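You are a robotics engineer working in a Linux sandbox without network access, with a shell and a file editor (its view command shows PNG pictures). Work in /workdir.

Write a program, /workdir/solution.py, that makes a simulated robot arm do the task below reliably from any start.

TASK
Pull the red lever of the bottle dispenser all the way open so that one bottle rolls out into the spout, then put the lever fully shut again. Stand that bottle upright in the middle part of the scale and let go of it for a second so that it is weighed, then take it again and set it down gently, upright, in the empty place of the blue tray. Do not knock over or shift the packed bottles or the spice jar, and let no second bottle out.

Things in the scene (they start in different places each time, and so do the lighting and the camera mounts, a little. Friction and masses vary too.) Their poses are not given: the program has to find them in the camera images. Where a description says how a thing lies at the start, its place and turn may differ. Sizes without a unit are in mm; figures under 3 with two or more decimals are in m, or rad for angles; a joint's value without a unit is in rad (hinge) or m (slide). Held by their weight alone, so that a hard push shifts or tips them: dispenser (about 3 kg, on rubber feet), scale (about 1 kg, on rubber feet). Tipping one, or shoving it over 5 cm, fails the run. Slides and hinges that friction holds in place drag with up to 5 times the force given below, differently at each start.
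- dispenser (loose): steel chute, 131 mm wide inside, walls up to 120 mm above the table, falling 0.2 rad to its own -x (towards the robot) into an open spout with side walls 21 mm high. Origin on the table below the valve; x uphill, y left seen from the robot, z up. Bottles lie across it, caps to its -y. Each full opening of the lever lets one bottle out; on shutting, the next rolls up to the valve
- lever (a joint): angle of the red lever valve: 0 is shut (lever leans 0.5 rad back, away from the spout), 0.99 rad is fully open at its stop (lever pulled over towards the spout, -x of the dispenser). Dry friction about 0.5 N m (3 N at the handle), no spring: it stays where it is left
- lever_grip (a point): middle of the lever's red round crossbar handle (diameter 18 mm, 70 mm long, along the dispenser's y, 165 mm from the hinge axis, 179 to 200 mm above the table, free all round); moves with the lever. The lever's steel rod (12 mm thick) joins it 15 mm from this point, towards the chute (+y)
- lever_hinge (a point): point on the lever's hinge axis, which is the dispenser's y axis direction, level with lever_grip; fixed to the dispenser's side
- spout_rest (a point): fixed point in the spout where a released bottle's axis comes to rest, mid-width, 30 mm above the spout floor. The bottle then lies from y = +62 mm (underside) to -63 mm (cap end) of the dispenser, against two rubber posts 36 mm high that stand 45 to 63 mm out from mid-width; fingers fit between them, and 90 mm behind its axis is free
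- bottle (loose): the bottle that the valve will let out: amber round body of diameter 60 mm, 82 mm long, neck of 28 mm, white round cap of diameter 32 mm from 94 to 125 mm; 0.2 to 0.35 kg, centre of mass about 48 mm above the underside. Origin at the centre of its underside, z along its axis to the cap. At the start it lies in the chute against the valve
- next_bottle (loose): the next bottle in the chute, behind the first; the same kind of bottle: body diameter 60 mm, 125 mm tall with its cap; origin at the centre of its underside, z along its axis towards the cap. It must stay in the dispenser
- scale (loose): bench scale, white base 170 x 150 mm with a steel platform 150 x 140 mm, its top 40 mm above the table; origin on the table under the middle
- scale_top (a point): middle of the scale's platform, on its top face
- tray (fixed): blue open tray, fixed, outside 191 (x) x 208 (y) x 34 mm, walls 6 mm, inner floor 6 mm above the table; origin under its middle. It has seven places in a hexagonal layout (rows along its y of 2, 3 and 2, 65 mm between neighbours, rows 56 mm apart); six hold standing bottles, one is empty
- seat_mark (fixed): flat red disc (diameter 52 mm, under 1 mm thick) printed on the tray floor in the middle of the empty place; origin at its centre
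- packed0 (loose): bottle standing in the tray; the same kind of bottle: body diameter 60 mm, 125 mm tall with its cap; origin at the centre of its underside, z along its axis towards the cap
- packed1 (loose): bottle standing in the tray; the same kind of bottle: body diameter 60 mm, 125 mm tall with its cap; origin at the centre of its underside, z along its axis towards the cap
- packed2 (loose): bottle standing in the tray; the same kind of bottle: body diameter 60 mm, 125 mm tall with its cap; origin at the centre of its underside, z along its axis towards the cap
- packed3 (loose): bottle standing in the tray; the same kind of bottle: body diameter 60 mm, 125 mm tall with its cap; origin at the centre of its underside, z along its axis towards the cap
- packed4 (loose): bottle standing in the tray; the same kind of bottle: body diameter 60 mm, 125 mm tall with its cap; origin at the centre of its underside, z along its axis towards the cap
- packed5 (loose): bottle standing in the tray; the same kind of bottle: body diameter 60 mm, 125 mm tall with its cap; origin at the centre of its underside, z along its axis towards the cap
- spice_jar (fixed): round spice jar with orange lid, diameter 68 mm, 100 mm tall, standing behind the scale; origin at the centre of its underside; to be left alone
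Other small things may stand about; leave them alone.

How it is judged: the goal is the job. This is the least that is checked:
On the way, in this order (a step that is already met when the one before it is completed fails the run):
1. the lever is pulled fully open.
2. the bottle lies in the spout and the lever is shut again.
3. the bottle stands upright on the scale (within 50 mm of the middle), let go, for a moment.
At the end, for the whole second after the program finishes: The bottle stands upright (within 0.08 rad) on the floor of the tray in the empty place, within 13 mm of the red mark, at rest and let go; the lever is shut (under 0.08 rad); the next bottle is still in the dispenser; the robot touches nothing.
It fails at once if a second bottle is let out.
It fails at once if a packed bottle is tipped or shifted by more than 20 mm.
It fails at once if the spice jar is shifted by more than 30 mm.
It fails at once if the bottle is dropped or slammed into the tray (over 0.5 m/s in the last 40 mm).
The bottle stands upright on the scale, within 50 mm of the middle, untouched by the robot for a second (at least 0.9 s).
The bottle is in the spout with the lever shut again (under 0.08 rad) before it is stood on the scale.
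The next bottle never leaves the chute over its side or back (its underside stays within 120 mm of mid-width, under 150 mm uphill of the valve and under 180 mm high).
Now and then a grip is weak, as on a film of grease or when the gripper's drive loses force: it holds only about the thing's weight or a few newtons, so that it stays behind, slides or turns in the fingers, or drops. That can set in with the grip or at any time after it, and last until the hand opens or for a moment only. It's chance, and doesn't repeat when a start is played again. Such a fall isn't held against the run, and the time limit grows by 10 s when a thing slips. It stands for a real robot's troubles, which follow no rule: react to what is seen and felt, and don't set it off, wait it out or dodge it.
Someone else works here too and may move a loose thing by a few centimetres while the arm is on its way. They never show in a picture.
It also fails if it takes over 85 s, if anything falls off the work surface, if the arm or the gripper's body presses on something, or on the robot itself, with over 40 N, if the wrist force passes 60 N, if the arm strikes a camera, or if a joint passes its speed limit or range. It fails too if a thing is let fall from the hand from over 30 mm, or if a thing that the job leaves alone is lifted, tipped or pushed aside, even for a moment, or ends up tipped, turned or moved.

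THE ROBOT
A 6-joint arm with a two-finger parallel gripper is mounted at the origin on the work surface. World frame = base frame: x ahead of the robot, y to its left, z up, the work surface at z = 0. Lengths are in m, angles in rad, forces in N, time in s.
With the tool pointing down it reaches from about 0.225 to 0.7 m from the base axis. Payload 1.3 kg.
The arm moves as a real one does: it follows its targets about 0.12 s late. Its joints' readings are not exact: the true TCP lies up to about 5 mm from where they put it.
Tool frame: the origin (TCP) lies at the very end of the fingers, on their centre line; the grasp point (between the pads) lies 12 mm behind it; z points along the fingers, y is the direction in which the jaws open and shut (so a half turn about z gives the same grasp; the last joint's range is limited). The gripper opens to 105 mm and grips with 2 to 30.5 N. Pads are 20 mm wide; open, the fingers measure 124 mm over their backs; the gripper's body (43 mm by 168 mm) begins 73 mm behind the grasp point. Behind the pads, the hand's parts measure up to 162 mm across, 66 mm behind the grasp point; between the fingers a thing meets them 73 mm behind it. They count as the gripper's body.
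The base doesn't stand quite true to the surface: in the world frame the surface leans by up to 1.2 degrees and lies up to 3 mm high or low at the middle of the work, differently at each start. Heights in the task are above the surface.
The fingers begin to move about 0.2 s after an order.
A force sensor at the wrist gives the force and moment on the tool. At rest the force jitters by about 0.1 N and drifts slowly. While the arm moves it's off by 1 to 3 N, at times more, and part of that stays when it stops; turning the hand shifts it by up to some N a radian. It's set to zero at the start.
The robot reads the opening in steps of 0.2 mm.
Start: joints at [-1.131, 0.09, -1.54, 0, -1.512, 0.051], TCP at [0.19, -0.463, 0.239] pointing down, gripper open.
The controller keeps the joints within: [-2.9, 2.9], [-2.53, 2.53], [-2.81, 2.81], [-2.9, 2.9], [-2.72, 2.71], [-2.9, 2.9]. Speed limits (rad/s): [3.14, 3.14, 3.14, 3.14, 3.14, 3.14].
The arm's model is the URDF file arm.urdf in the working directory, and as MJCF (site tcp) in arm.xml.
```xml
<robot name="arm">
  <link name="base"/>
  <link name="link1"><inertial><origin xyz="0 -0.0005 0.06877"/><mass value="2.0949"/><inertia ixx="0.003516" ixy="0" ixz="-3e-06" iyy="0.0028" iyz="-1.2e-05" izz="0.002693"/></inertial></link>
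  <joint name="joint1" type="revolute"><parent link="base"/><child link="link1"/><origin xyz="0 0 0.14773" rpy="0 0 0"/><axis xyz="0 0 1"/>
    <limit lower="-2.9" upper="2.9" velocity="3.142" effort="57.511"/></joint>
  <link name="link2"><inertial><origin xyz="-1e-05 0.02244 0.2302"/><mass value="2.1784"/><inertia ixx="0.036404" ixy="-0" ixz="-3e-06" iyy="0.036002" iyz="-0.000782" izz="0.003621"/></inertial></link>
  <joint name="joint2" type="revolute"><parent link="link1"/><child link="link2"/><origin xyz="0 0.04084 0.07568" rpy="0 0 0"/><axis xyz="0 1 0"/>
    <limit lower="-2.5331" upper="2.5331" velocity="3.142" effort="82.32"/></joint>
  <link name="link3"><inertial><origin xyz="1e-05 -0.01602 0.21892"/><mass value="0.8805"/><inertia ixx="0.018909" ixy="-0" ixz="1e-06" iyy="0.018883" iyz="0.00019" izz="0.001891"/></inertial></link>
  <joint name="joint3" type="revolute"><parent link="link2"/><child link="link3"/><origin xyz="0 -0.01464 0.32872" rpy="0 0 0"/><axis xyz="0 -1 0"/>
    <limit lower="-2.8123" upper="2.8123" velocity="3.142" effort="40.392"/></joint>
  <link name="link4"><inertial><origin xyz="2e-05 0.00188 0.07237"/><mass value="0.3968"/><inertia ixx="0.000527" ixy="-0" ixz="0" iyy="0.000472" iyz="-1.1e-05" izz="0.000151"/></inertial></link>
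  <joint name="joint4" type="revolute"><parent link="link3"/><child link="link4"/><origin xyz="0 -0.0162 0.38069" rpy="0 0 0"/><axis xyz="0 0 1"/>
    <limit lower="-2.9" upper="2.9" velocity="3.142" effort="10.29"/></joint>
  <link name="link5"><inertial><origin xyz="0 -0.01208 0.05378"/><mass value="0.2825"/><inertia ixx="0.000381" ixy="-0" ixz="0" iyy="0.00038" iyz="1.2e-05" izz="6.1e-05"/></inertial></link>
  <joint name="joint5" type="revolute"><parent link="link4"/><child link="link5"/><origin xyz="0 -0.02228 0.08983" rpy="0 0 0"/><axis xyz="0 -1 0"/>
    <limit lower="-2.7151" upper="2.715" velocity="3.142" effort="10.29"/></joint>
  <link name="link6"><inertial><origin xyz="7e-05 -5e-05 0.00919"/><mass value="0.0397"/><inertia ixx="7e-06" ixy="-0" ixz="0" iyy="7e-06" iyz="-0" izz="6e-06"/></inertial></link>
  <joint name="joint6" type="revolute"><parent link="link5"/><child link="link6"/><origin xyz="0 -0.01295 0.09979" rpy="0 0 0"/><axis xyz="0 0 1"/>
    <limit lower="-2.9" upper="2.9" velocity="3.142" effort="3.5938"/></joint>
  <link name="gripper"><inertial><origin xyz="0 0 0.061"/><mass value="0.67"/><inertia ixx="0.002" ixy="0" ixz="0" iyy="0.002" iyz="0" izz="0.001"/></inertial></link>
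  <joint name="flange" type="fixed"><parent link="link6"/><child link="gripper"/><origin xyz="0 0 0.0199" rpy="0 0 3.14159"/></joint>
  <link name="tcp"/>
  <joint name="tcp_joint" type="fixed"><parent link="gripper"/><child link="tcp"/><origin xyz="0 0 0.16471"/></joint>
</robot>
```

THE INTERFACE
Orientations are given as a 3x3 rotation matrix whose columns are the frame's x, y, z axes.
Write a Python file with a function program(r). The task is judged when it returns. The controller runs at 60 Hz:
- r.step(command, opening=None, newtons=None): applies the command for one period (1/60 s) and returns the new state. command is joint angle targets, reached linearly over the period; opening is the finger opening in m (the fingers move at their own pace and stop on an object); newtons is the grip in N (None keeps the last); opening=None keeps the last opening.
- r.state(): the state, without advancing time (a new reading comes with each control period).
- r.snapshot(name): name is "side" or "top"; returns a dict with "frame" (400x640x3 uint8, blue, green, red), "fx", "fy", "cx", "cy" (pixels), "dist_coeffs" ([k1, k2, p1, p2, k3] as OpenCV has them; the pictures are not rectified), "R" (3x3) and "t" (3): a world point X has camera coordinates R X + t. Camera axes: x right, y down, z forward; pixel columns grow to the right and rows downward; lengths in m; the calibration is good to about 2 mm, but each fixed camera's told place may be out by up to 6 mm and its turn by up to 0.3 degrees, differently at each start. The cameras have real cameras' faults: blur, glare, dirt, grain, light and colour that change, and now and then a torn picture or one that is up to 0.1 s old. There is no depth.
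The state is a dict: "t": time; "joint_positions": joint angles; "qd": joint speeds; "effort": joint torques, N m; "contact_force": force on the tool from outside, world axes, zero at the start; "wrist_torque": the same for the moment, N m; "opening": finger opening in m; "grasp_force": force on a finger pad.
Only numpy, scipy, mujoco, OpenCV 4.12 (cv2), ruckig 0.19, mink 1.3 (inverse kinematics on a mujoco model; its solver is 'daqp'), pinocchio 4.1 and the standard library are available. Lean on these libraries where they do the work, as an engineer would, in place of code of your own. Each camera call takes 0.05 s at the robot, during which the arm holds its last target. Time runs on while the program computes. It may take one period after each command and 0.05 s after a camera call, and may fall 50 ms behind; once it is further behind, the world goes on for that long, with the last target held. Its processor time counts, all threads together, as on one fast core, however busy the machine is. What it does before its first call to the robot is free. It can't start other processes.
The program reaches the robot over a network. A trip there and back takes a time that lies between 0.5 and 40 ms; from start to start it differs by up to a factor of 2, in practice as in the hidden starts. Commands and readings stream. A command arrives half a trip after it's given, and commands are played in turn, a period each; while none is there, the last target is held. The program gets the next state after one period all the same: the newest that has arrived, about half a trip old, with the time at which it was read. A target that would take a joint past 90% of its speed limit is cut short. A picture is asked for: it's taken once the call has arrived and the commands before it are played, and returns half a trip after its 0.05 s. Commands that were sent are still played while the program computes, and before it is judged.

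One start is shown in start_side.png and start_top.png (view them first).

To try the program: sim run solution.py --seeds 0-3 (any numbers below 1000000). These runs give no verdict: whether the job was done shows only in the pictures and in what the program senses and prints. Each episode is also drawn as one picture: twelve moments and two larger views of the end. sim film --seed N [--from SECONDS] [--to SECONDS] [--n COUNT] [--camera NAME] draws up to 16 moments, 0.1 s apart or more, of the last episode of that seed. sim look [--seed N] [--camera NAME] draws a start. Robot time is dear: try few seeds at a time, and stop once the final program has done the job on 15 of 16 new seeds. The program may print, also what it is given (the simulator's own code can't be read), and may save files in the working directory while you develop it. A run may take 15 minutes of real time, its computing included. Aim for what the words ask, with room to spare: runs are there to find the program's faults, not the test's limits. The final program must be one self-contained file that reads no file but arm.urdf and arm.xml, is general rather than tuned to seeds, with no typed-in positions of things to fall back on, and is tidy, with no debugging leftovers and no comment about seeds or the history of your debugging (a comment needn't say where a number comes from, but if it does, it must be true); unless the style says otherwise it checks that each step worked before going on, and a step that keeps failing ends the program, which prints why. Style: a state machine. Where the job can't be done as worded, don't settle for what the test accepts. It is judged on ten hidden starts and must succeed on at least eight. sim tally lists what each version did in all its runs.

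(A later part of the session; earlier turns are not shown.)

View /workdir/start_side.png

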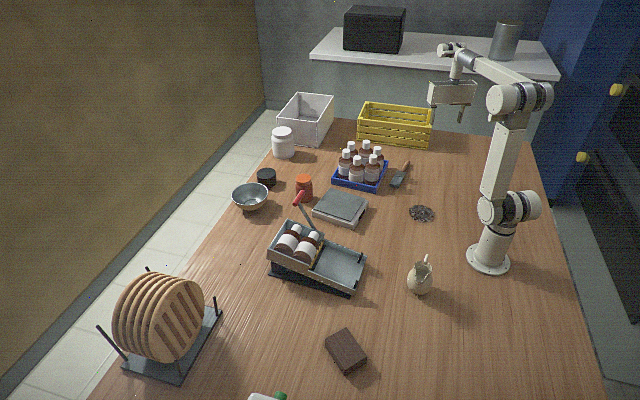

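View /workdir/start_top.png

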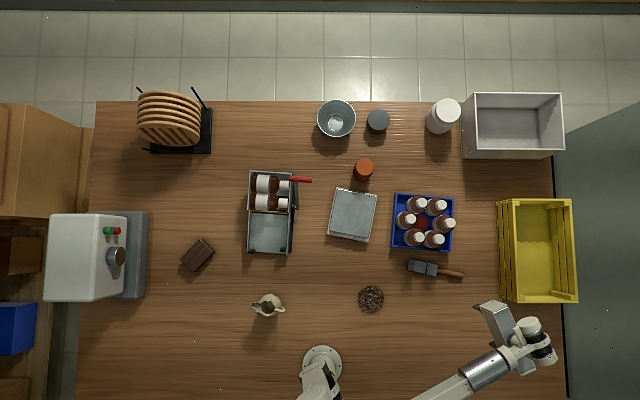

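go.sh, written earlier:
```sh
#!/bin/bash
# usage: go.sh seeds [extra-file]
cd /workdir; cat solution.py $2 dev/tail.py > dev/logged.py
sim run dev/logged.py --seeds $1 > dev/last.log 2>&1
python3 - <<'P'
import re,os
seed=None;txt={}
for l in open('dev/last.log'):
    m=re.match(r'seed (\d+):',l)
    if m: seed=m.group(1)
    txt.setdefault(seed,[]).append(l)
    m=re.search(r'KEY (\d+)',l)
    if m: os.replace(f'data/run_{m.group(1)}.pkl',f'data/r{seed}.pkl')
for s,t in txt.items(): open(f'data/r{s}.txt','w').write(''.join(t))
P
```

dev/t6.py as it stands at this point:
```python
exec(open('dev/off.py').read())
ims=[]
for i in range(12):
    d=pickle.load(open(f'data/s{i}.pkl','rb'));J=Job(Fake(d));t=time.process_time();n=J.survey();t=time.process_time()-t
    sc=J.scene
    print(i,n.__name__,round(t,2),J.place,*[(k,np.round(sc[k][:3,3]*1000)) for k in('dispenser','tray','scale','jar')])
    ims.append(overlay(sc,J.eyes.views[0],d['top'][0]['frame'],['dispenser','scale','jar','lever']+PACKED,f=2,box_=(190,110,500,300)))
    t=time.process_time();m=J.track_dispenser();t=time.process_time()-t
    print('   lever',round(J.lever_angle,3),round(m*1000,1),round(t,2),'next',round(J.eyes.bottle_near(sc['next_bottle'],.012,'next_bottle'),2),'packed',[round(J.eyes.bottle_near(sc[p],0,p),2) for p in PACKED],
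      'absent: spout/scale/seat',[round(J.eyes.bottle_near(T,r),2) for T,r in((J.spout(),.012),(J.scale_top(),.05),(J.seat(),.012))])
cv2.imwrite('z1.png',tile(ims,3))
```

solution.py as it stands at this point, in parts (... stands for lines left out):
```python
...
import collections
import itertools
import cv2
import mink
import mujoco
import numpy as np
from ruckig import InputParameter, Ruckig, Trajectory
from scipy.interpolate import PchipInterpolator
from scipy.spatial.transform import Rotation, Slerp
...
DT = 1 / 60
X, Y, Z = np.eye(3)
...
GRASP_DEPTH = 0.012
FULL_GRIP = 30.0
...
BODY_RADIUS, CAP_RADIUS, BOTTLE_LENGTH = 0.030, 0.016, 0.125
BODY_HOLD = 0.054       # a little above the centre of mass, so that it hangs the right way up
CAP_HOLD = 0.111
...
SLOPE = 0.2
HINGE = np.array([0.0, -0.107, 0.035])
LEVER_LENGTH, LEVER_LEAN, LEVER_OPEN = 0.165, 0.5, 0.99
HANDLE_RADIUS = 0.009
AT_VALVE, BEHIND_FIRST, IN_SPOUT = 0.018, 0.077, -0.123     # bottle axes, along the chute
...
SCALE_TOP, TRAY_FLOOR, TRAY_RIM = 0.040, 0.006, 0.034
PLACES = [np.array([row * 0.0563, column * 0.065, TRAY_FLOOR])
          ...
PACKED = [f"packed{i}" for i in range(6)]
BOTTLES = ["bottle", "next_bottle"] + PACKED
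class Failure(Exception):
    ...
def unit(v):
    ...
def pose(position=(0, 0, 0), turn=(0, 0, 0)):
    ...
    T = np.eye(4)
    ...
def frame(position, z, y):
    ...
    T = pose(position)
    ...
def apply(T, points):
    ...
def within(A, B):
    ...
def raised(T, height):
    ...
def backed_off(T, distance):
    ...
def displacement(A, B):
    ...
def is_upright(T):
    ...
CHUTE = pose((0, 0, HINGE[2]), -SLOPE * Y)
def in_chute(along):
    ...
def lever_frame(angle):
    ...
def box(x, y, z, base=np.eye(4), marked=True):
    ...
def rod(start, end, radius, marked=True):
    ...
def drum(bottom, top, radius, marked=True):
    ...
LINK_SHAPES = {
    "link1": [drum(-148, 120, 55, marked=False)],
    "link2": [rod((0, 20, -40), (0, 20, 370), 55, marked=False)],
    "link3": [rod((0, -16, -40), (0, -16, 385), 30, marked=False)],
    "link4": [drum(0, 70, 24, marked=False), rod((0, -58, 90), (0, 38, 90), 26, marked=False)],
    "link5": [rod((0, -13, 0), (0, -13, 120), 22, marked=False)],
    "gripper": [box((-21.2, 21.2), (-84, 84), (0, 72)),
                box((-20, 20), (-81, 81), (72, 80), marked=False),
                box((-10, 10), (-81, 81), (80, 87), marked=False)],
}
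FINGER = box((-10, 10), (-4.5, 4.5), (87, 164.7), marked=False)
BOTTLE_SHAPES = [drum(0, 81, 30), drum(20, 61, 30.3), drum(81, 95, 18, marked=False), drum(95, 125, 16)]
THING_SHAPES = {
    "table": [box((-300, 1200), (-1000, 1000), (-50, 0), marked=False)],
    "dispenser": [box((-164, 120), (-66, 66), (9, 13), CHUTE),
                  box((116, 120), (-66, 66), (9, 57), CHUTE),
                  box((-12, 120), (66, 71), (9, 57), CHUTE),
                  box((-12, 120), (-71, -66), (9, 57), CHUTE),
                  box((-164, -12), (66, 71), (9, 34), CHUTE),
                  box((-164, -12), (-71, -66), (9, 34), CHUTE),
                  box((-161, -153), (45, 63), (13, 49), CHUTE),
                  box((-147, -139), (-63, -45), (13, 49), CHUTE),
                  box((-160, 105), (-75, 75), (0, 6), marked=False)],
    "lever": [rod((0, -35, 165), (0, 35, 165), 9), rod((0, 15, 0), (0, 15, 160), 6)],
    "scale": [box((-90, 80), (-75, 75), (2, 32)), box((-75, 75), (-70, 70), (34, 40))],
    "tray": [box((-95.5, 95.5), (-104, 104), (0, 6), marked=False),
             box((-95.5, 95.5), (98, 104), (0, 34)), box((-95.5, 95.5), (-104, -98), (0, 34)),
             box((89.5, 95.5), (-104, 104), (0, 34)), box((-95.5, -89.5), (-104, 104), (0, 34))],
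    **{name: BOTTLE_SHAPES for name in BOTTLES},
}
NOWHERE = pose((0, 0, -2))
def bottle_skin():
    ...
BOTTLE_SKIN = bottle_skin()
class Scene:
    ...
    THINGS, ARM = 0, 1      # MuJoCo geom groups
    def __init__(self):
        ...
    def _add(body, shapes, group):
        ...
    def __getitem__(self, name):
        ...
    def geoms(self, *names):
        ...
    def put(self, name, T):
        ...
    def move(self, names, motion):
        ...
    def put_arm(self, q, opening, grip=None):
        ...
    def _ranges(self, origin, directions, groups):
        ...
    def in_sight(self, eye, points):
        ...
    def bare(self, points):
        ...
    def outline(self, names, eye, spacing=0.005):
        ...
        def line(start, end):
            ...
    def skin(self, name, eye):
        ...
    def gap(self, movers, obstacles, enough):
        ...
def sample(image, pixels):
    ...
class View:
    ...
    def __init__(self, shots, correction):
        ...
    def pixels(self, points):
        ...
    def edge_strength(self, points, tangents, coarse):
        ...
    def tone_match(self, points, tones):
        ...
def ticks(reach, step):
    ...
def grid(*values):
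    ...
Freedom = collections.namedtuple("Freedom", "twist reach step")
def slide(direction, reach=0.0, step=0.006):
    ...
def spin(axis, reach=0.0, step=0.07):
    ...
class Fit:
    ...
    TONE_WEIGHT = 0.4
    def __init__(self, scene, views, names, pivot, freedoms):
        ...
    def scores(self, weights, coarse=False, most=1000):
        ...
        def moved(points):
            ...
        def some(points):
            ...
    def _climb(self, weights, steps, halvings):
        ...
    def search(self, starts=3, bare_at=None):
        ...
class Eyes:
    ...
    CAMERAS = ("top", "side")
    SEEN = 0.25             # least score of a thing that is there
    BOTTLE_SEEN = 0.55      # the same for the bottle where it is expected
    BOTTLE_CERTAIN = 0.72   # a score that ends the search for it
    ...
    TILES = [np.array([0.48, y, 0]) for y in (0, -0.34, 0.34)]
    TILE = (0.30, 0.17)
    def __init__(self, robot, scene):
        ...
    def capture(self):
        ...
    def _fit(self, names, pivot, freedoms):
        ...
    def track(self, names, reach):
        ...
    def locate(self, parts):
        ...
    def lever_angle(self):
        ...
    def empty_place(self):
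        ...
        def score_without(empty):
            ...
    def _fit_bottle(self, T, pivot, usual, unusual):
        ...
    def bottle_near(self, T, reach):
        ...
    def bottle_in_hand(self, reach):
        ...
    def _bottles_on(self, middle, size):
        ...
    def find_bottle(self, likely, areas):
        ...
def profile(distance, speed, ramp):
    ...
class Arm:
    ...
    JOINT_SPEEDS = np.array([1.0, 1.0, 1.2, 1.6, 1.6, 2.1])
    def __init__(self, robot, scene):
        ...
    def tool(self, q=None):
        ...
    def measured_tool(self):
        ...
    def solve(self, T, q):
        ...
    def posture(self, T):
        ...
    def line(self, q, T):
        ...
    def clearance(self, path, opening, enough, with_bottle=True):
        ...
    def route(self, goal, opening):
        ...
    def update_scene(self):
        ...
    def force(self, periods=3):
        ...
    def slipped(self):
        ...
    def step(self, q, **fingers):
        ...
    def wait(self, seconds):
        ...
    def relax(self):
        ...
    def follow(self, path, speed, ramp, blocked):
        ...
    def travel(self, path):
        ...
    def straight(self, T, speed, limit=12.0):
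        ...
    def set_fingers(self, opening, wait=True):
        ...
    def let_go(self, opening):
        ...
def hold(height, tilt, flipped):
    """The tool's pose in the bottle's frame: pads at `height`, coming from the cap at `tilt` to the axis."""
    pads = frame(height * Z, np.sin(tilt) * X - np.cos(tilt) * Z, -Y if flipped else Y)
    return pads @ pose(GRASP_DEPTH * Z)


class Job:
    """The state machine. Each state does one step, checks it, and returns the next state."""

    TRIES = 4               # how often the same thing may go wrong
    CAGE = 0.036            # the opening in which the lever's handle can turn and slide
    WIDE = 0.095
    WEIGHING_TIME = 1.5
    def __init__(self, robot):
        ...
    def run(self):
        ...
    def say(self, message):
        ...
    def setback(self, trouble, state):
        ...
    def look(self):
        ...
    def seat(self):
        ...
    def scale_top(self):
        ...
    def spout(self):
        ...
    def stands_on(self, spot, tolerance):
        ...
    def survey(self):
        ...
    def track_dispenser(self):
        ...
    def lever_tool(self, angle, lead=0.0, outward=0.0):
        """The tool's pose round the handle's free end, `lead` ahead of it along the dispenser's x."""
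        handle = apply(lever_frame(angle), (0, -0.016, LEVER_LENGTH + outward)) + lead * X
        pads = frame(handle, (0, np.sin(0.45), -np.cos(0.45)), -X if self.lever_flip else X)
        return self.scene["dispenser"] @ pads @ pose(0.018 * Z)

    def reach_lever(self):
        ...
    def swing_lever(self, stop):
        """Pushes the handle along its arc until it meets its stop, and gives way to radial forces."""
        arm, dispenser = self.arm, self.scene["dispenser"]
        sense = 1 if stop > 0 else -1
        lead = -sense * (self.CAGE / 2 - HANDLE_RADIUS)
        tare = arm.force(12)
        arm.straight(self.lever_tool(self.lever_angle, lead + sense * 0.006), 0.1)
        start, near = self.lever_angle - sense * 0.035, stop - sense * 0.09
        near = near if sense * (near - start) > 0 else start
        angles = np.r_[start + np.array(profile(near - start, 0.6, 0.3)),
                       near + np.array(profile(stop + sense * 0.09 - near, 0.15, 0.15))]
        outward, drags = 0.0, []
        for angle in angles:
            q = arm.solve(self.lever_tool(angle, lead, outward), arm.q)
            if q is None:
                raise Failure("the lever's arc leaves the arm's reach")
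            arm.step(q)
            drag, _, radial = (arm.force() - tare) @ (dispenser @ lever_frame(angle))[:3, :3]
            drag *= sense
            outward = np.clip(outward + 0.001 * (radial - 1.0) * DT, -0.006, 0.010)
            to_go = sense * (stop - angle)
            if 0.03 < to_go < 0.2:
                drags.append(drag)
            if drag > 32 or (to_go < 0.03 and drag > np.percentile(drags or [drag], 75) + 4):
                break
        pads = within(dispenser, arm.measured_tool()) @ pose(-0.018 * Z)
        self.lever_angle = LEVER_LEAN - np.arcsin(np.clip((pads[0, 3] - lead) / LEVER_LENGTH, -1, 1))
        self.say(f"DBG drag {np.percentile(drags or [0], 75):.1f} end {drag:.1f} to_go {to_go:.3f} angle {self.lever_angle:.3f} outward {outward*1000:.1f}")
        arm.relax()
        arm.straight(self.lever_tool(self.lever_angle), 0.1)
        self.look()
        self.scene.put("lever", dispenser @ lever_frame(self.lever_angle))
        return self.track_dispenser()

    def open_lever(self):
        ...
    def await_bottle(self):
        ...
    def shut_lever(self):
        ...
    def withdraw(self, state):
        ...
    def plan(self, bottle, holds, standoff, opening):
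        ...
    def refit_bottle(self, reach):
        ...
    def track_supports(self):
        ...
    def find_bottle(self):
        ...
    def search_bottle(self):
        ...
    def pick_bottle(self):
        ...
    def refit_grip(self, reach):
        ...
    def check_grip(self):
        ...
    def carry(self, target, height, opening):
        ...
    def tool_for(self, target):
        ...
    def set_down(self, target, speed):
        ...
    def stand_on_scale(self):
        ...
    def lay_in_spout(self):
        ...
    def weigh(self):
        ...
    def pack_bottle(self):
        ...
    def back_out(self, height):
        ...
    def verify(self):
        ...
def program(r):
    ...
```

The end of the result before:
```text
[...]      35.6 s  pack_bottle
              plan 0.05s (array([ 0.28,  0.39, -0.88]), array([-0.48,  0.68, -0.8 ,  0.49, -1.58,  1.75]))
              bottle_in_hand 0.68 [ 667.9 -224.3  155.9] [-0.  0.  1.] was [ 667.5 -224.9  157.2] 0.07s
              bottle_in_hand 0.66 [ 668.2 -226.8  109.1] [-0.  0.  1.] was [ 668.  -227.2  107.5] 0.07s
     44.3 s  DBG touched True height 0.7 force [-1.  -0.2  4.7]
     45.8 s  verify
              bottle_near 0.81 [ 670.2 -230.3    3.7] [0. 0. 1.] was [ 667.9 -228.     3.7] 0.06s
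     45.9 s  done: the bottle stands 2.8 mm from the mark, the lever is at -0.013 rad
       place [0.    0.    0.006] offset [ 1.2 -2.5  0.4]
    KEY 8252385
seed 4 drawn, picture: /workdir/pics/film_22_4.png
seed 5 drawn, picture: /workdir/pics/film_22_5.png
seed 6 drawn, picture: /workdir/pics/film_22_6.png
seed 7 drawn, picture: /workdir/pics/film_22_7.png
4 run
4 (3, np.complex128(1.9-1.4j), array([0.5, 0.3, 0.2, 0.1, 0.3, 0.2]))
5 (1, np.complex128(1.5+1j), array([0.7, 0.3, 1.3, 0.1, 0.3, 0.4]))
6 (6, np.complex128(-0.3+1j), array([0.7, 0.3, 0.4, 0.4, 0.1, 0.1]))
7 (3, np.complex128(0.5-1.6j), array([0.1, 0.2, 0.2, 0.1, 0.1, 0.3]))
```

```bash
cd /workdir; cat > dev/plot.py <<'E'
exec(open('dev/off.py').read())
def plot(seed,t0=0,t1=200,W=1900,H=330):
    G=load(seed);st=[s for _,_,s in G['steps'] if t0<=s['t']<=t1]
    t=np.array([s['t'] for s in st]);F=np.array([s['contact_force'] for s in st]);o=np.array([s['opening'] for s in st]);g=np.array([s['grasp_force'] for s in st])
    im=np.full((H,W,3),255,np.uint8);tx=lambda t_:(t_-t[0])/(t[-1]-t[0])*(W-1);fy=lambda f:H/2-f*H/40
    for f in range(-15,20,5): cv2.line(im,(0,int(fy(f))),(W,int(fy(f))),(210,)*3);cv2.putText(im,str(f),(0,int(fy(f))),0,.4,(0,0,0))
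    for y,c in((o*100-19,(0,180,180)),(g/3-19,(180,0,180)),(F[:,0],(0,0,255)),(F[:,1],(0,160,0)),(F[:,2],(255,0,0))):
        cv2.polylines(im,[np.c_[tx(t),fy(y)].astype(np.int32)],False,c,1,cv2.LINE_AA)
    for i,(te,m) in enumerate(G['ev']):
        if t[0]<=te<=t[-1]: cv2.line(im,(int(tx(te)),0),(int(tx(te)),H),(150,)*3);cv2.putText(im,f'{te:.1f} {m[:22]}',(int(tx(te)),12+12*(i%3)),0,.4,(0,0,0))
    cv2.putText(im,str(seed),(20,30),0,.8,(0,0,0));return im
if __name__=='__main__':
    cv2.imwrite('z1.png',np.vstack([plot(*[float(x) if i else x for i,x in enumerate(a.split(':'))]) for a in sys.argv[1:]]))
E
python3 dev/plot.py 4 5 6 7
```

View /workdir/z1.png

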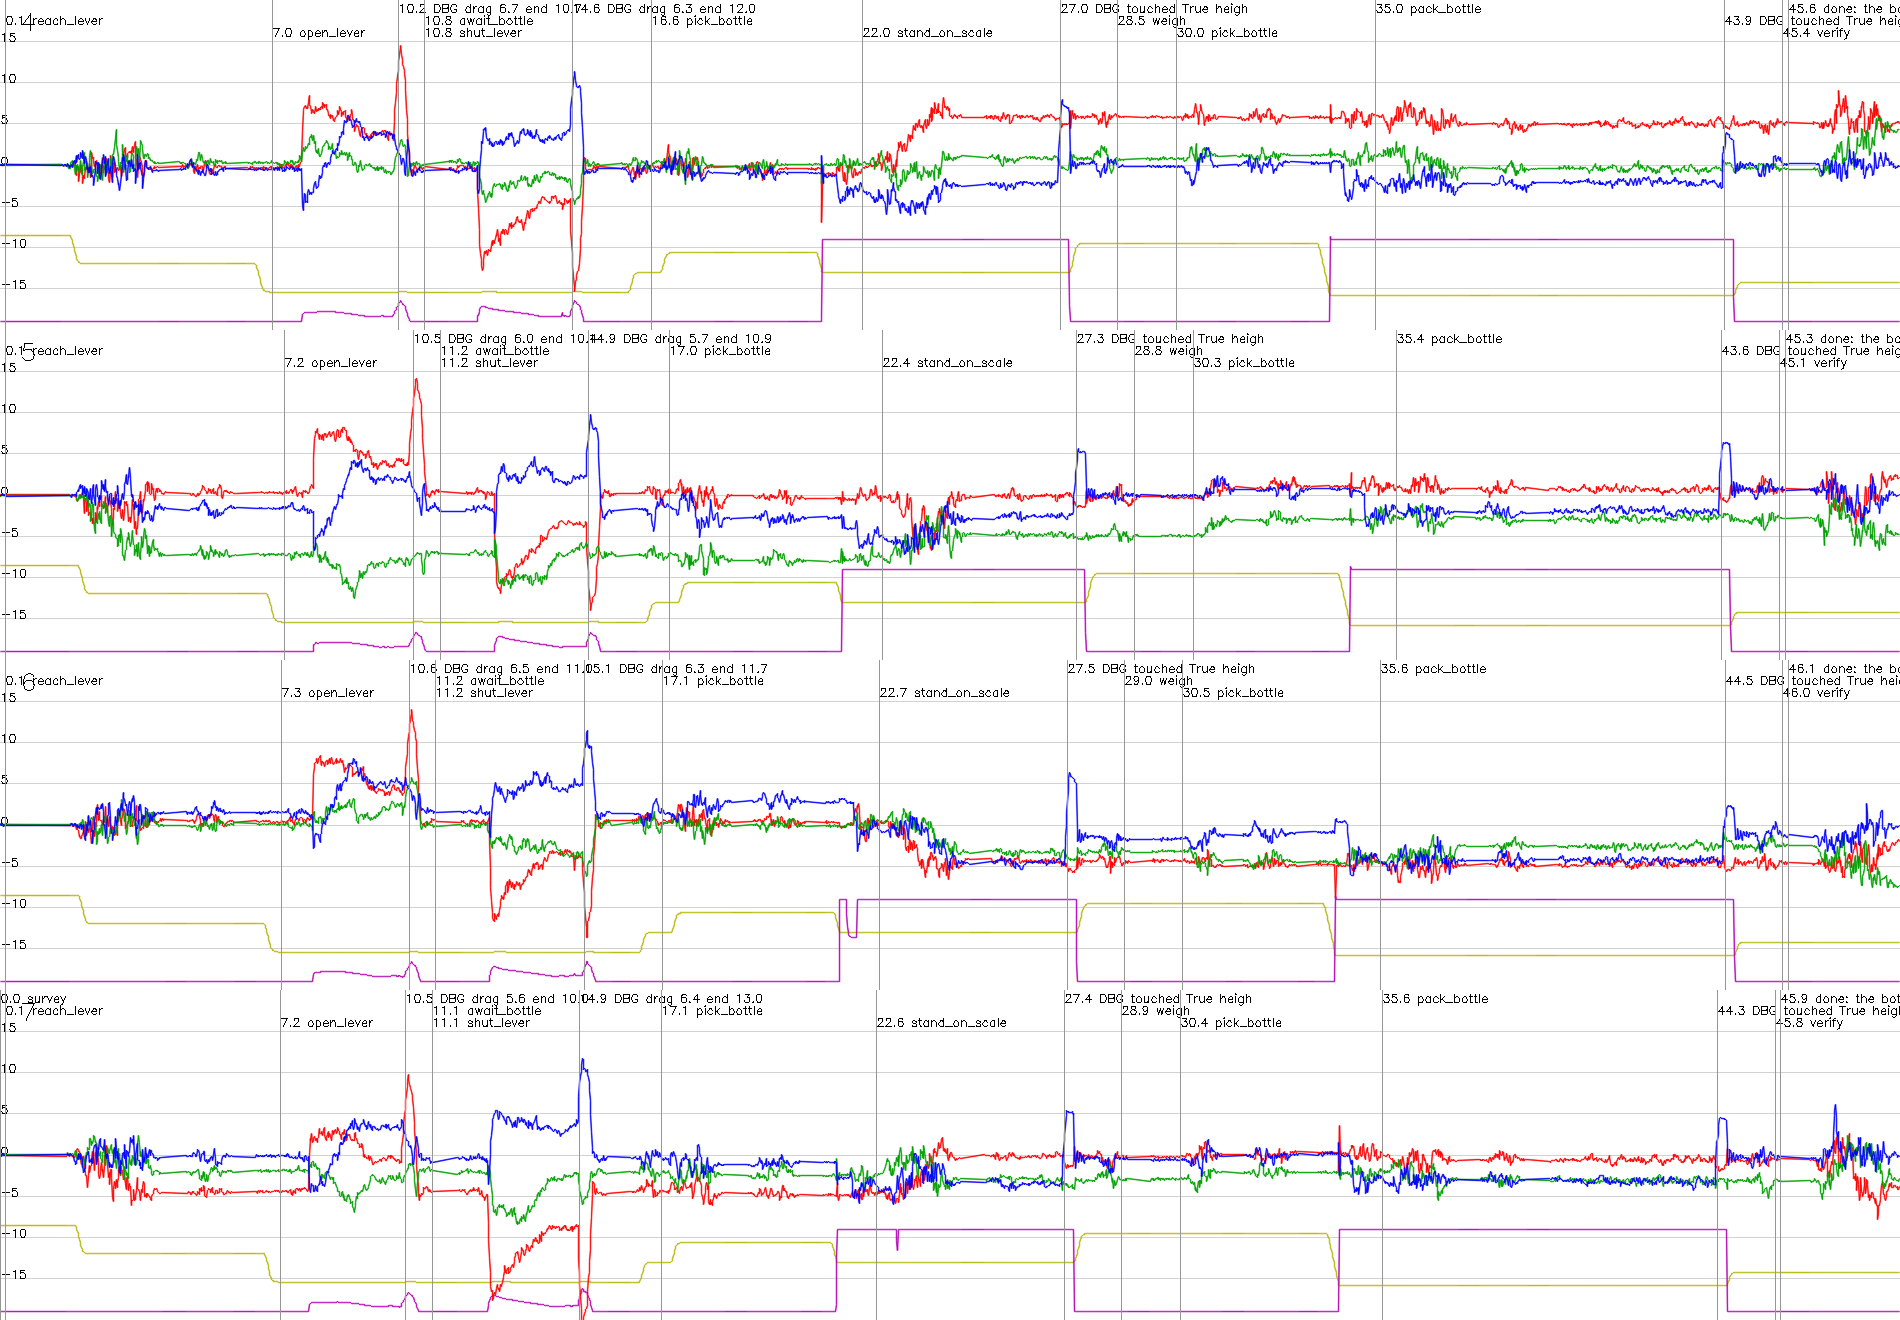

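```bash
cd /workdir; cat > dev/ed.py <<'E'
s=open('/workdir/solution.py').read()
def rep(a,b):
    global s
    assert s.count(a)>=1,a
    s=s.replace(a,b)
def between(a,b,new):
    global s
    i=s.index(a);j=s.index(b,i);s=s[:i]+new+s[j:]
def save(): open('/workdir/solution.py','w').write(s)
E
python3 - <<'E'
exec(open('dev/ed.py').read())
rep("(0, -0.016, LEVER_LENGTH + outward)","(0, -0.018, LEVER_LENGTH + outward)")
rep("pose(0.018 * Z)","pose(self.HANDLE_DEPTH * Z)");rep("pose(-0.018 * Z)","pose(-self.HANDLE_DEPTH * Z)")
rep("    WIDE = 0.095\n","    HANDLE_DEPTH = 0.021    # of the handle behind the fingertips\n    WIDE = 0.095\n")
rep('''self.lever_tool(angle, lead, outward), arm.q)''','''self.lever_tool(angle, lead, outward + rolled), arm.q)''')
rep('''        for angle in angles:
''','''        for angle in angles:
            rolled = 0.5 * HANDLE_RADIUS * abs(angle - start)       # the handle rolls along the pad
''')
rep("np.clip(outward + 0.001 * (radial - 1.0) * DT, -0.006, 0.010)","np.clip(outward + 0.0012 * (radial - 1.0) * DT, -0.008, 0.006)")
save()
E
cat > dev/inj.sh <<'E'
#!/bin/bash
# inj.sh seed state delay [duration] [newtons]
cd /workdir
cat > dev/inj.py <<P

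_I=dict(n=0)
def _inject(k):
    if not _JOB: return k
    a=_JOB[0].arm
    ts=[t for t,m in _LOG['ev'] if m=='$2']
    if not ts or a.state['t']<ts[0]+$3 or _I['n']>${4:-0.5}*60: return k
    _I['n']+=1
    if _I['n']==1: print('   INJECT at',round(a.state['t'],2),np.round(a.measured_tool()[:3,3],3)); return dict(newtons=${5:-0}) if ${5:-0} else dict(opening=a.state['opening']+.008)
    if _I['n']>${4:-0.5}*60 and a.grip is not None: return dict(opening=0.,newtons=30)
    return k
P
dev/go.sh $1 dev/inj.py
head -2 dev/last.log; sed -n '/INJECT/,$p' dev/last.log | grep -v "look[0-9]\|track \|   lever "
E
chmod +x dev/inj.sh; dev/inj.sh 8 stand_on_scale 0.9; dev/inj.sh 9 pack_bottle 0.1;  dev/inj.sh 11 pack_bottle 0.7
```

```text
seed 8: ran (43.19 s, 9.03 s of it while the program computed)
  peaks (forces smoothed over 0.04 s; joint_speed as a share of its limit): {'wrist_N': 15.09, 'joint_speed': 0.67}; upsets: ['scale was moved 16 mm at 23.1 s']
       INJECT at 23.06 [0.469 0.092 0.125]
     23.3 s  the carry to the scale was disturbed
     23.3 s  check_grip
              bottle_in_hand 0.34 [457.8   7.2 145.7] [ 0.803  0.488 -0.343] was [425.5  42.4 101.2] 0.24s
     23.8 s  the bottle is not to be seen in the hand
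     23.8 s  check_grip
     24.8 s  the bottle has left the hand
     24.8 s  find_bottle
              bottle_near 0.32 [443.3 228.5  20.9] [ 0.267 -0.883  0.387] was [424.3  42.  100.1] 0.13s
              bottle_near 0.48 [ 519.1 -325.4   -5.7] [ 0.174 -0.087  0.981] was [424.3  42.  100.1] 0.07s
              find_bottle 0.48 [ 519.1 -325.4   -5.7] [ 0.174 -0.087  0.981] was [424.3  42.  100.1] 0.20s
     26.9 s  search_bottle
              bottle_near 0.37 [442.5 245.2  33.2] [ 0.232 -0.923  0.306] was [    0.     0. -2000.] 0.08s
              bottle_near 0.47 [ 523.2 -321.8    1.1] [ 0.112 -0.112  0.987] was [    0.     0. -2000.] 0.06s
              bottle_near 0.38 [ 487.9 -154.4   73.8] [0.029 1.    0.   ] was [    0.     0. -2000.] 0.14s
              bottle_near 0.31 [340.1 -33.1  69.2] [ 0.944 -0.33   0.   ] was [    0.     0. -2000.] 0.14s
              bottle_near 0.38 [ 487.9 -154.    74.1] [0.032 0.999 0.   ] was [    0.     0. -2000.] 0.14s
              bottle_near 0.78 [449.7  64.   31.5] [0.999 0.044 0.   ] was [    0.     0. -2000.] 0.09s
              bottle_near 0.61 [502.   94.7  17.2] [-0.089 -0.996  0.   ] was [    0.     0. -2000.] 0.08s
              bottle_near 0.55 [530.1  65.2  28.1] [-0.999  0.042  0.   ] was [    0.     0. -2000.] 0.08s
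              find_bottle 0.78 [449.7  64.   31.5] [0.999 0.044 0.   ] was [    0.     0. -2000.] 1.70s
     29.1 s  pick_bottle
              plan 0.11s None
     29.1 s  the bottle cannot be reached
     29.1 s  search_bottle
              bottle_near 0.37 [442.9 245.2  31.3] [ 0.226 -0.925  0.306] was [    0.     0. -2000.] 0.07s
              bottle_near 0.48 [ 524.6 -321.4   -0.1] [ 0.1   -0.112  0.989] was [    0.     0. -2000.] 0.04s
              bottle_near 0.31 [341.  -34.4  68.9] [ 0.952 -0.306  0.   ] was [    0.     0. -2000.] 0.06s
              bottle_near 0.38 [ 487.2 -153.5   73.8] [0.042 0.999 0.   ] was [    0.     0. -2000.] 0.07s
              bottle_near 0.38 [ 486.9 -153.4   73.8] [0.044 0.999 0.   ] was [    0.     0. -2000.] 0.06s
              bottle_near 0.34 [ 278.8 -417.2   36.8] [0.965 0.263 0.   ] was [    0.     0. -2000.] 0.06s
              bottle_near 0.52 [ 237.7 -486.7   13.4] [0.29  0.315 0.904] was [    0.     0. -2000.] 0.08s
              bottle_near 0.32 [ 237.2 -484.8   14.2] [-0.815 -0.58   0.   ] was [    0.     0. -2000.] 0.07s
              bottle_near 0.78 [450.   65.1  30. ] [0.999 0.038 0.   ] was [    0.     0. -2000.] 0.05s
              bottle_near 0.60 [496.9  99.4  20.6] [ 0.055 -0.998  0.   ] was [    0.     0. -2000.] 0.04s
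              bottle_near 0.55 [596.   46.8  37.1] [-0.999  0.054  0.   ] was [    0.     0. -2000.] 0.07s
              find_bottle 0.78 [450.   65.1  30. ] [0.999 0.038 0.   ] was [    0.     0. -2000.] 1.44s
     31.5 s  pick_bottle
              plan 0.06s None
     31.5 s  the bottle cannot be reached
     31.5 s  search_bottle
              bottle_near 0.37 [451.5 247.8  36.7] [ 0.15  -0.957  0.247] was [    0.     0. -2000.] 0.08s
              bottle_near 0.47 [ 523.9 -321.4    0.2] [ 0.1   -0.112  0.989] was [    0.     0. -2000.] 0.04s
              bottle_near 0.31 [340.9 -33.   70.4] [ 0.95  -0.312  0.   ] was [    0.     0. -2000.] 0.10s
              bottle_near 0.38 [ 487.6 -153.1   74.1] [0.036 0.999 0.   ] was [    0.     0. -2000.] 0.12s
              bottle_near 0.34 [336.8 -18.9  60.3] [0.994 0.11  0.   ] was [    0.     0. -2000.] 0.15s
              bottle_near 0.34 [ 278.7 -416.3   37.9] [0.967 0.256 0.   ] was [    0.     0. -2000.] 0.18s
              bottle_near 0.51 [ 237.7 -486.2   13.4] [0.29  0.315 0.904] was [    0.     0. -2000.] 0.12s
              bottle_near 0.31 [ 236.7 -485.2   14.2] [-0.812 -0.584  0.   ] was [    0.     0. -2000.] 0.11s
              bottle_near 0.78 [449.7  64.9  31.1] [0.999 0.044 0.   ] was [    0.     0. -2000.] 0.09s
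              bottle_near 0.60 [494.9 100.   20.2] [ 0.092 -0.996  0.   ] was [    0.     0. -2000.] 0.07s
              bottle_near 0.55 [596.2  47.1  37.1] [-0.999  0.053  0.   ] was [    0.     0. -2000.] 0.13s
              find_bottle 0.78 [449.7  64.9  31.1] [0.999 0.044 0.   ] was [    0.     0. -2000.] 2.32s
     33.8 s  pick_bottle
              plan 0.15s None
     33.8 s  the bottle cannot be reached
     33.8 s  search_bottle
              bottle_near 0.37 [451.9 247.6  36.1] [ 0.15  -0.954  0.259] was [    0.     0. -2000.] 0.12s
              bottle_near 0.47 [ 524.3 -322.1    0.2] [ 0.1  -0.1   0.99] was [    0.     0. -2000.] 0.06s
              bottle_near 0.31 [340.9 -33.2  70. ] [ 0.95  -0.312  0.   ] was [    0.     0. -2000.] 0.10s
              bottle_near 0.38 [ 486.8 -153.1   74.1] [0.048 0.999 0.   ] was [    0.     0. -2000.] 0.10s
              bottle_near 0.38 [ 487.1 -153.1   74.1] [0.044 0.999 0.   ] was [    0.     0. -2000.] 0.10s
              bottle_near 0.33 [ 279.2 -417.8   34.9] [0.963 0.269 0.   ] was [    0.     0. -2000.] 0.09s
              bottle_near 0.51 [ 237.7 -486.2   13.4] [0.29  0.315 0.904] was [    0.     0. -2000.] 0.11s
              bottle_near 0.31 [ 236.7 -485.2   14.2] [-0.812 -0.584  0.   ] was [    0.     0. -2000.] 0.10s
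              bottle_near 0.79 [450.   65.2  31.5] [0.999 0.038 0.   ] was [    0.     0. -2000.] 0.08s
              bottle_near 0.60 [493.5  99.3  19.1] [ 0.128 -0.992  0.   ] was [    0.     0. -2000.] 0.08s
              bottle_near 0.55 [596.6  48.2  31.5] [-0.999  0.047  0.   ] was [    0.     0. -2000.] 0.10s
              find_bottle 0.79 [450.   65.2  31.5] [0.999 0.038 0.   ] was [    0.     0. -2000.] 2.13s
     36.7 s  pick_bottle
              plan 0.09s None
     36.7 s  the bottle cannot be reached
    stopped: the bottle cannot be reached (4 times)
    KEY 4575007
seed 8 drawn, picture: /workdir/pics/film_23_8.png
1 run
seed 9: ran (79.63 s, 4.26 s of it while the program computed)
  peaks (forces smoothed over 0.04 s; joint_speed as a share of its limit): {'wrist_N': 18.07, 'joint_speed': 0.67}; upsets: ['scale was moved 22 mm at 10.7 s']
       INJECT at 37.29 [0.41  0.043 0.255]
     37.6 s  the carry to the tray was disturbed
     37.6 s  check_grip
              bottle_in_hand 0.36 [460.9  73.6 145.5] [-0.004  0.001  1.   ] was [439.6   8.8 165.5] 0.27s
     38.0 s  the bottle is not to be seen in the hand
     38.0 s  check_grip
     39.1 s  the bottle has left the hand
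     39.1 s  find_bottle
              bottle_near 0.38 [400.   35.3  52.6] [0. 0. 1.] was [438.7   8.6 163.9] 0.08s
              bottle_near 0.34 [ 559.9 -223.9   13.5] [0. 0. 1.] was [438.7   8.6 163.9] 0.08s
              find_bottle 0.38 [400.   35.3  52.6] [0. 0. 1.] was [438.7   8.6 163.9] 0.16s
     41.4 s  search_bottle
              bottle_near 0.41 [418.2 355.1  19.8] [ 0.044 -0.958  0.283] was [    0.     0. -2000.] 0.08s
              bottle_near 0.35 [ 564.8 -222.4   13.5] [0. 0. 1.] was [    0.     0. -2000.] 0.09s
              bottle_near 0.86 [423.7  19.8  70. ] [-0.731  0.683  0.   ] was [    0.     0. -2000.] 0.05s
              bottle_near 0.86 [423.8  20.   70.4] [-0.728  0.685  0.   ] was [    0.     0. -2000.] 0.06s
              bottle_near 0.73 [364.5  75.2  68.5] [ 0.731 -0.682  0.   ] was [    0.     0. -2000.] 0.04s
              find_bottle 0.86 [423.8  20.   70.4] [-0.728  0.685  0.   ] was [    0.     0. -2000.] 0.58s
     43.5 s  pick_bottle
              plan 0.04s (array([ 0.45, -0.43, -0.78]), array([ 0.8 , -0.41, -2.42, -0.72, -1.22, -1.3 ]))
              bottle_near 0.85 [424.2  20.   67.8] [-0.728  0.685  0.   ] was [423.8  20.   70.4] 0.08s
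              bottle_near 0.84 [425.   19.3  64.4] [-0.715  0.699  0.   ] was [424.2  20.   67.8] 0.08s
     50.9 s  stand_on_scale
              plan 0.02s (array([ 0.22,  0.75, -0.62]), array([-0.43, -0.05, -2.11,  0.91, -1.38, -2.04]))
              bottle_in_hand 0.88 [406.2  29.9  84.4] [-0.005  0.003  1.   ] was [407.8  35.5  85.6] 0.17s
     55.7 s  DBG touched True height -2.0 force [-0.9 -0.3  5.8]
     57.1 s  weigh
              bottle_near 0.92 [409.6  37.8  39.9] [0. 0. 1.] was [408.5  37.4  38.4] 0.07s
     58.6 s  pick_bottle
              plan 0.02s (array([ 0.12,  0.46, -0.88]), array([-0.28, -0.24, -1.95,  0.5 , -1.45, -1.65]))
              bottle_near 0.87 [409.2  38.9  38.7] [0. 0. 1.] was [409.6  37.8  39.9] 0.05s
              bottle_near 0.82 [408.8  37.4  42.1] [0. 0. 1.] was [409.2  38.9  38.7] 0.07s
     63.9 s  pack_bottle
              plan 0.03s (array([ 0.29,  0.38, -0.88]), array([-0.54,  0.34, -1.25,  0.5 , -1.5 , -1.49]))
              bottle_in_hand 0.78 [ 564.8 -212.   153.6] [-0.     0.001  1.   ] was [ 565.2 -211.4  157. ] 0.08s
              bottle_in_hand 0.78 [ 566.7 -212.2  105.9] [-0.  0.  1.] was [ 566.  -213.1  106.5] 0.12s
     72.3 s  DBG touched True height 1.1 force [-1.5  0.9  6.2]
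     73.8 s  verify
              bottle_near 0.81 [ 568.7 -213.9    3. ] [0. 0. 1.] was [ 567.2 -212.8    2.6] 0.06s
     74.0 s  done: the bottle stands 2.9 mm from the mark, the lever is at -0.015 rad
       place [0.    0.065 0.006] offset [ 1.9 -2.2  0. ]
    KEY 1709480
seed 9 drawn, picture: /workdir/pics/film_24_9.png
1 run
seed 11: ran (59.96 s, 11.75 s of it while the program computed)
  peaks (forces smoothed over 0.04 s; joint_speed as a share of its limit): {'wrist_N': 15.58, 'joint_speed': 0.67}
       INJECT at 36.55 [ 0.536 -0.039  0.262]
     36.8 s  the carry to the tray was disturbed
     36.8 s  check_grip
              bottle_in_hand 0.22 [ 526.6 -210.2  262.1] [0.496 0.753 0.432] was [ 555.6 -166.9  159.3] 0.21s
     37.3 s  the bottle is not to be seen in the hand
     37.3 s  check_grip
     38.4 s  the bottle has left the hand
     38.4 s  find_bottle
              bottle_near 0.12 [511.8  24.4  48.4] [0. 0. 1.] was [ 554.9 -166.6  157.5] 0.09s
              bottle_near 0.30 [ 569.3 -207.7    5.3] [0. 0. 1.] was [ 554.9 -166.6  157.5] 0.06s
              find_bottle 0.30 [ 569.3 -207.7    5.3] [0. 0. 1.] was [ 554.9 -166.6  157.5] 0.14s
     40.6 s  search_bottle
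              bottle_near 0.34 [384.8 425.9  37.3] [-0.077 -0.997  0.   ] was [    0.     0. -2000.] 0.11s
              bottle_near 0.44 [ 558.4 -202.4    1.9] [0.125 0.    0.992] was [    0.     0. -2000.] 0.04s
              bottle_near 0.41 [417.4 198.2  71.1] [-0.007 -1.     0.   ] was [    0.     0. -2000.] 0.06s
              bottle_near 0.43 [548.4 -30.8  47.1] [-0.076  0.918  0.389] was [    0.     0. -2000.] 0.08s
              bottle_near 0.34 [429.6 -58.9  63.6] [-0.093  0.996  0.   ] was [    0.     0. -2000.] 0.07s
              bottle_near 0.27 [ 408.  -211.4   15. ] [0.993 0.12  0.   ] was [    0.     0. -2000.] 0.02s
              bottle_near 0.50 [ 597.9 -144.4   10.3] [-0.639 -0.702  0.316] was [    0.     0. -2000.] 0.05s
              bottle_near 0.35 [ 467.7 -161.3   39.7] [ 0.262 -0.883 -0.389] was [    0.     0. -2000.] 0.01s
              bottle_near 0.45 [ 571.5 -116.6   14.2] [-0.039  0.999  0.   ] was [    0.     0. -2000.] 0.10s
              bottle_near 0.49 [ 513.6 -145.    -3.4] [ 0.599 -0.699  0.389] was [    0.     0. -2000.] 0.03s
              bottle_near 0.37 [659.3  44.   26.2] [-0.89  -0.456  0.   ] was [    0.     0. -2000.] 0.06s
              bottle_near 0.23 [571.6 240.6  12.6] [-0.638  0.667  0.385] was [    0.     0. -2000.] 0.02s
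              bottle_near 0.15 [524.1 497.1  26.2] [ 0.038 -0.999  0.   ] was [    0.     0. -2000.] 0.05s
              bottle_near 0.16 [661.8 265.7  13.1] [-0.999  0.036  0.   ] was [    0.     0. -2000.] 0.05s
              bottle_near 0.64 [515.9 245.9  43.3] [0.035 0.98  0.198] was [    0.     0. -2000.] 0.06s
              bottle_near 0.47 [538.2 247.1  51.3] [-0.773  0.634  0.   ] was [    0.     0. -2000.] 0.06s
              bottle_near 0.60 [505.2 313.5  43.7] [-0.1    0.112  0.989] was [    0.     0. -2000.] 0.05s
              bottle_near 0.54 [425.6 -34.9 143.1] [ 0.126 -0.992  0.   ] was [    0.     0. -2000.] 0.05s
              bottle_near 0.52 [ 543.5 -116.1  100.7] [0. 0. 1.] was [    0.     0. -2000.] 0.05s
              bottle_near 0.49 [389.9 -81.3 134.5] [ 0.983 -0.184  0.   ] was [    0.     0. -2000.] 0.07s
              find_bottle 0.64 [515.9 245.9  43.3] [0.035 0.98  0.198] was [    0.     0. -2000.] 2.80s
     43.5 s  pick_bottle
              plan 0.10s None
     43.5 s  the bottle cannot be reached
     43.5 s  search_bottle
              bottle_near 0.35 [384.9 425.   37.7] [-0.072 -0.997  0.   ] was [    0.     0. -2000.] 0.12s
              bottle_near 0.44 [ 563.4 -188.5   -6.3] [ 0.075 -0.162  0.984] was [    0.     0. -2000.] 0.06s
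              bottle_near 0.44 [ 538.5 -113.7   54.6] [0.074 0.997 0.   ] was [    0.     0. -2000.] 0.10s
              bottle_near 0.43 [545.6 -30.   46.7] [-0.053  0.92   0.389] was [    0.     0. -2000.] 0.11s
              bottle_near 0.41 [420.5 199.   75.6] [-0.035 -0.999  0.   ] was [    0.     0. -2000.] 0.10s
              bottle_near 0.50 [ 604.2 -149.7   -0.7] [-0.699 -0.647  0.305] was [    0.     0. -2000.] 0.08s
              bottle_near 0.26 [ 409.2 -211.9   12.4] [0.994 0.109 0.   ] was [    0.     0. -2000.] 0.03s
              bottle_near 0.50 [ 605.3 -150.1    1.6] [-0.722 -0.638  0.27 ] was [    0.     0. -2000.] 0.07s
              bottle_near 0.41 [ 571.5 -116.3   21. ] [-0.101  0.995  0.   ] was [    0.     0. -2000.] 0.08s
              bottle_near 0.38 [659.8  43.3  25.9] [-0.893 -0.45   0.   ] was [    0.     0. -2000.] 0.06s
              bottle_near 0.46 [ 572.5 -118.1   30.4] [-0.156  0.988  0.   ] was [    0.     0. -2000.] 0.07s
              bottle_near 0.26 [659.5 255.8  -7.9] [-0.92   0.113  0.376] was [    0.     0. -2000.] 0.08s
              bottle_near 0.18 [581.9 206.2  18.8] [-0.491  0.871  0.   ] was [    0.     0. -2000.] 0.05s
              bottle_near 0.13 [525.5 476.6  12.4] [ 0.107 -0.994  0.   ] was [    0.     0. -2000.] 0.08s
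              bottle_near 0.65 [517.4 246.7  41.6] [0.014 0.963 0.27 ] was [    0.     0. -2000.] 0.08s
              bottle_near 0.48 [542.8 252.6  59.2] [-0.804  0.595  0.   ] was [    0.     0. -2000.] 0.08s
              bottle_near 0.60 [513.9 321.6  40.4] [-0.199  0.025  0.98 ] was [    0.     0. -2000.] 0.08s
              bottle_near 0.51 [ 543.4 -116.   101.5] [0. 0. 1.] was [    0.     0. -2000.] 0.08s
              bottle_near 0.52 [427.6 -35.8 144.2] [ 0.089 -0.996  0.   ] was [    0.     0. -2000.] 0.09s
              bottle_near 0.49 [ 437.2 -121.8  136.4] [-0.104  0.995  0.   ] was [    0.     0. -2000.] 0.10s
              find_bottle 0.65 [517.4 246.7  41.6] [0.014 0.963 0.27 ] was [    0.     0. -2000.] 3.92s
     46.3 s  pick_bottle
              plan 0.15s None
     46.3 s  the bottle cannot be reached
     46.3 s  search_bottle
              bottle_near 0.35 [385.6 425.   38.1] [-0.085 -0.996  0.   ] was [    0.     0. -2000.] 0.09s
              bottle_near 0.40 [ 570.4 -205.4   -3. ] [0. 0. 1.] was [    0.     0. -2000.] 0.05s
              bottle_near 0.44 [ 536.7 -112.5   55.7] [0.087 0.996 0.   ] was [    0.     0. -2000.] 0.08s
              bottle_near 0.40 [419.5 199.7  72.2] [-0.025 -1.     0.   ] was [    0.     0. -2000.] 0.08s
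              bottle_near 0.42 [547.7 -29.5  46.7] [-0.071  0.918  0.389] was [    0.     0. -2000.] 0.09s
              bottle_near 0.27 [ 409.3 -211.8   12.4] [0.993 0.121 0.   ] was [    0.     0. -2000.] 0.04s
              bottle_near 0.48 [ 605.4 -150.     6.7] [-0.736 -0.621  0.271] was [    0.     0. -2000.] 0.08s
              bottle_near 0.49 [ 604.1 -149.6    0.3] [-0.713 -0.631  0.306] was [    0.     0. -2000.] 0.06s
              bottle_near 0.41 [ 571.8 -114.7   22.9] [-0.125  0.992  0.   ] was [    0.     0. -2000.] 0.05s
              bottle_near 0.38 [659.4  42.4  25.9] [-0.904 -0.428  0.   ] was [    0.     0. -2000.] 0.08s
              bottle_near 0.38 [241.  151.9 -10.1] [0. 0. 1.] was [    0.     0. -2000.] 0.06s
              bottle_near 0.22 [570.7 240.9   0.9] [-0.629  0.675  0.386] was [    0.     0. -2000.] 0.03s
              bottle_near 0.13 [525.1 476.6  12.4] [ 0.107 -0.994  0.   ] was [    0.     0. -2000.] 0.06s
              bottle_near 0.26 [659.4 248.3  -8.6] [-0.899  0.201  0.389] was [    0.     0. -2000.] 0.06s
              bottle_near 0.68 [516.8 249.2  43.6] [0.025 0.959 0.282] was [    0.     0. -2000.] 0.06s
              bottle_near 0.48 [538.8 255.2  63.7] [-0.792  0.61   0.   ] was [    0.     0. -2000.] 0.07s
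              bottle_near 0.61 [511.8 313.6  45.4] [-0.174  0.112  0.978] was [    0.     0. -2000.] 0.05s
              bottle_near 0.53 [ 543.2 -115.3  102.6] [0. 0. 1.] was [    0.     0. -2000.] 0.08s
              bottle_near 0.49 [ 436.8 -120.8  136.7] [-0.092  0.996  0.   ] was [    0.     0. -2000.] 0.09s
              bottle_near 0.46 [ 426.  -119.8  138.2] [0.185 0.983 0.   ] was [    0.     0. -2000.] 0.06s
              find_bottle 0.68 [516.8 249.2  43.6] [0.025 0.959 0.282] was [    0.     0. -2000.] 3.28s
     49.4 s  pick_bottle
              plan 0.12s None
     49.4 s  the bottle cannot be reached
     49.4 s  search_bottle
              bottle_near 0.34 [383.5 426.2  38.1] [-0.06  -0.998  0.   ] was [    0.     0. -2000.] 0.13s
              bottle_near 0.43 [ 562.3 -191.2   -5. ] [ 0.087 -0.125  0.988] was [    0.     0. -2000.] 0.08s
              bottle_near 0.45 [ 538.1 -113.    55.4] [0.074 0.997 0.   ] was [    0.     0. -2000.] 0.12s
              bottle_near 0.41 [420.5 199.3  75.6] [-0.035 -0.999  0.   ] was [    0.     0. -2000.] 0.13s
              bottle_near 0.42 [548.5 -30.2  46. ] [-0.072  0.919  0.389] was [    0.     0. -2000.] 0.14s
              bottle_near 0.28 [ 408.2 -212.7   24.4] [0.989 0.145 0.   ] was [    0.     0. -2000.] 0.04s
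              bottle_near 0.44 [ 611.1 -142.9   16.5] [-0.738 -0.675  0.   ] was [    0.     0. -2000.] 0.08s
              bottle_near 0.42 [ 714.1 -511.6   -7.5] [0. 0. 1.] was [    0.     0. -2000.] 0.10s
              bottle_near 0.46 [ 571.9 -117.1   30.4] [-0.151  0.989  0.   ] was [    0.     0. -2000.] 0.06s
              bottle_near 0.46 [ 572.7 -116.8   30.8] [-0.174  0.985  0.   ] was [    0.     0. -2000.] 0.05s
              bottle_near 0.37 [658.4  45.1  27.4] [-0.89  -0.456  0.   ] was [    0.     0. -2000.] 0.06s
              bottle_near 0.21 [573.2 241.8   7.7] [-0.647  0.658  0.385] was [    0.     0. -2000.] 0.04s
              bottle_near 0.33 [664.3 244.6  -1.6] [-0.92   0.103  0.377] was [    0.     0. -2000.] 0.06s
              bottle_near 0.13 [538.8 474.6  12.4] [-0.064 -0.998  0.   ] was [    0.     0. -2000.] 0.06s
              bottle_near 0.65 [515.9 246.2  44.4] [0.041 0.979 0.198] was [    0.     0. -2000.] 0.06s
              bottle_near 0.53 [531.4 265.6  41.6] [-0.773  0.563  0.292] was [    0.     0. -2000.] 0.07s
              bottle_near 0.60 [512.4 314.5  44.7] [-0.186  0.099  0.978] was [    0.     0. -2000.] 0.06s
              bottle_near 0.51 [ 542.6 -114.5  103.4] [0. 0. 1.] was [    0.     0. -2000.] 0.06s
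              bottle_near 0.49 [ 436.4 -120.8  136.4] [-0.092  0.996  0.   ] was [    0.     0. -2000.] 0.08s
              bottle_near 0.52 [425.2 -33.8 144.2] [ 0.126 -0.992  0.   ] was [    0.     0. -2000.] 0.08s
              find_bottle 0.65 [515.9 246.2  44.4] [0.041 0.979 0.198] was [    0.     0. -2000.] 3.68s
     52.3 s  pick_bottle
              plan 0.10s None
     52.3 s  the bottle cannot be reached
    stopped: the bottle cannot be reached (4 times)
    KEY 423402
seed 11 drawn, picture: /workdir/pics/film_25_11.png
1 run
```

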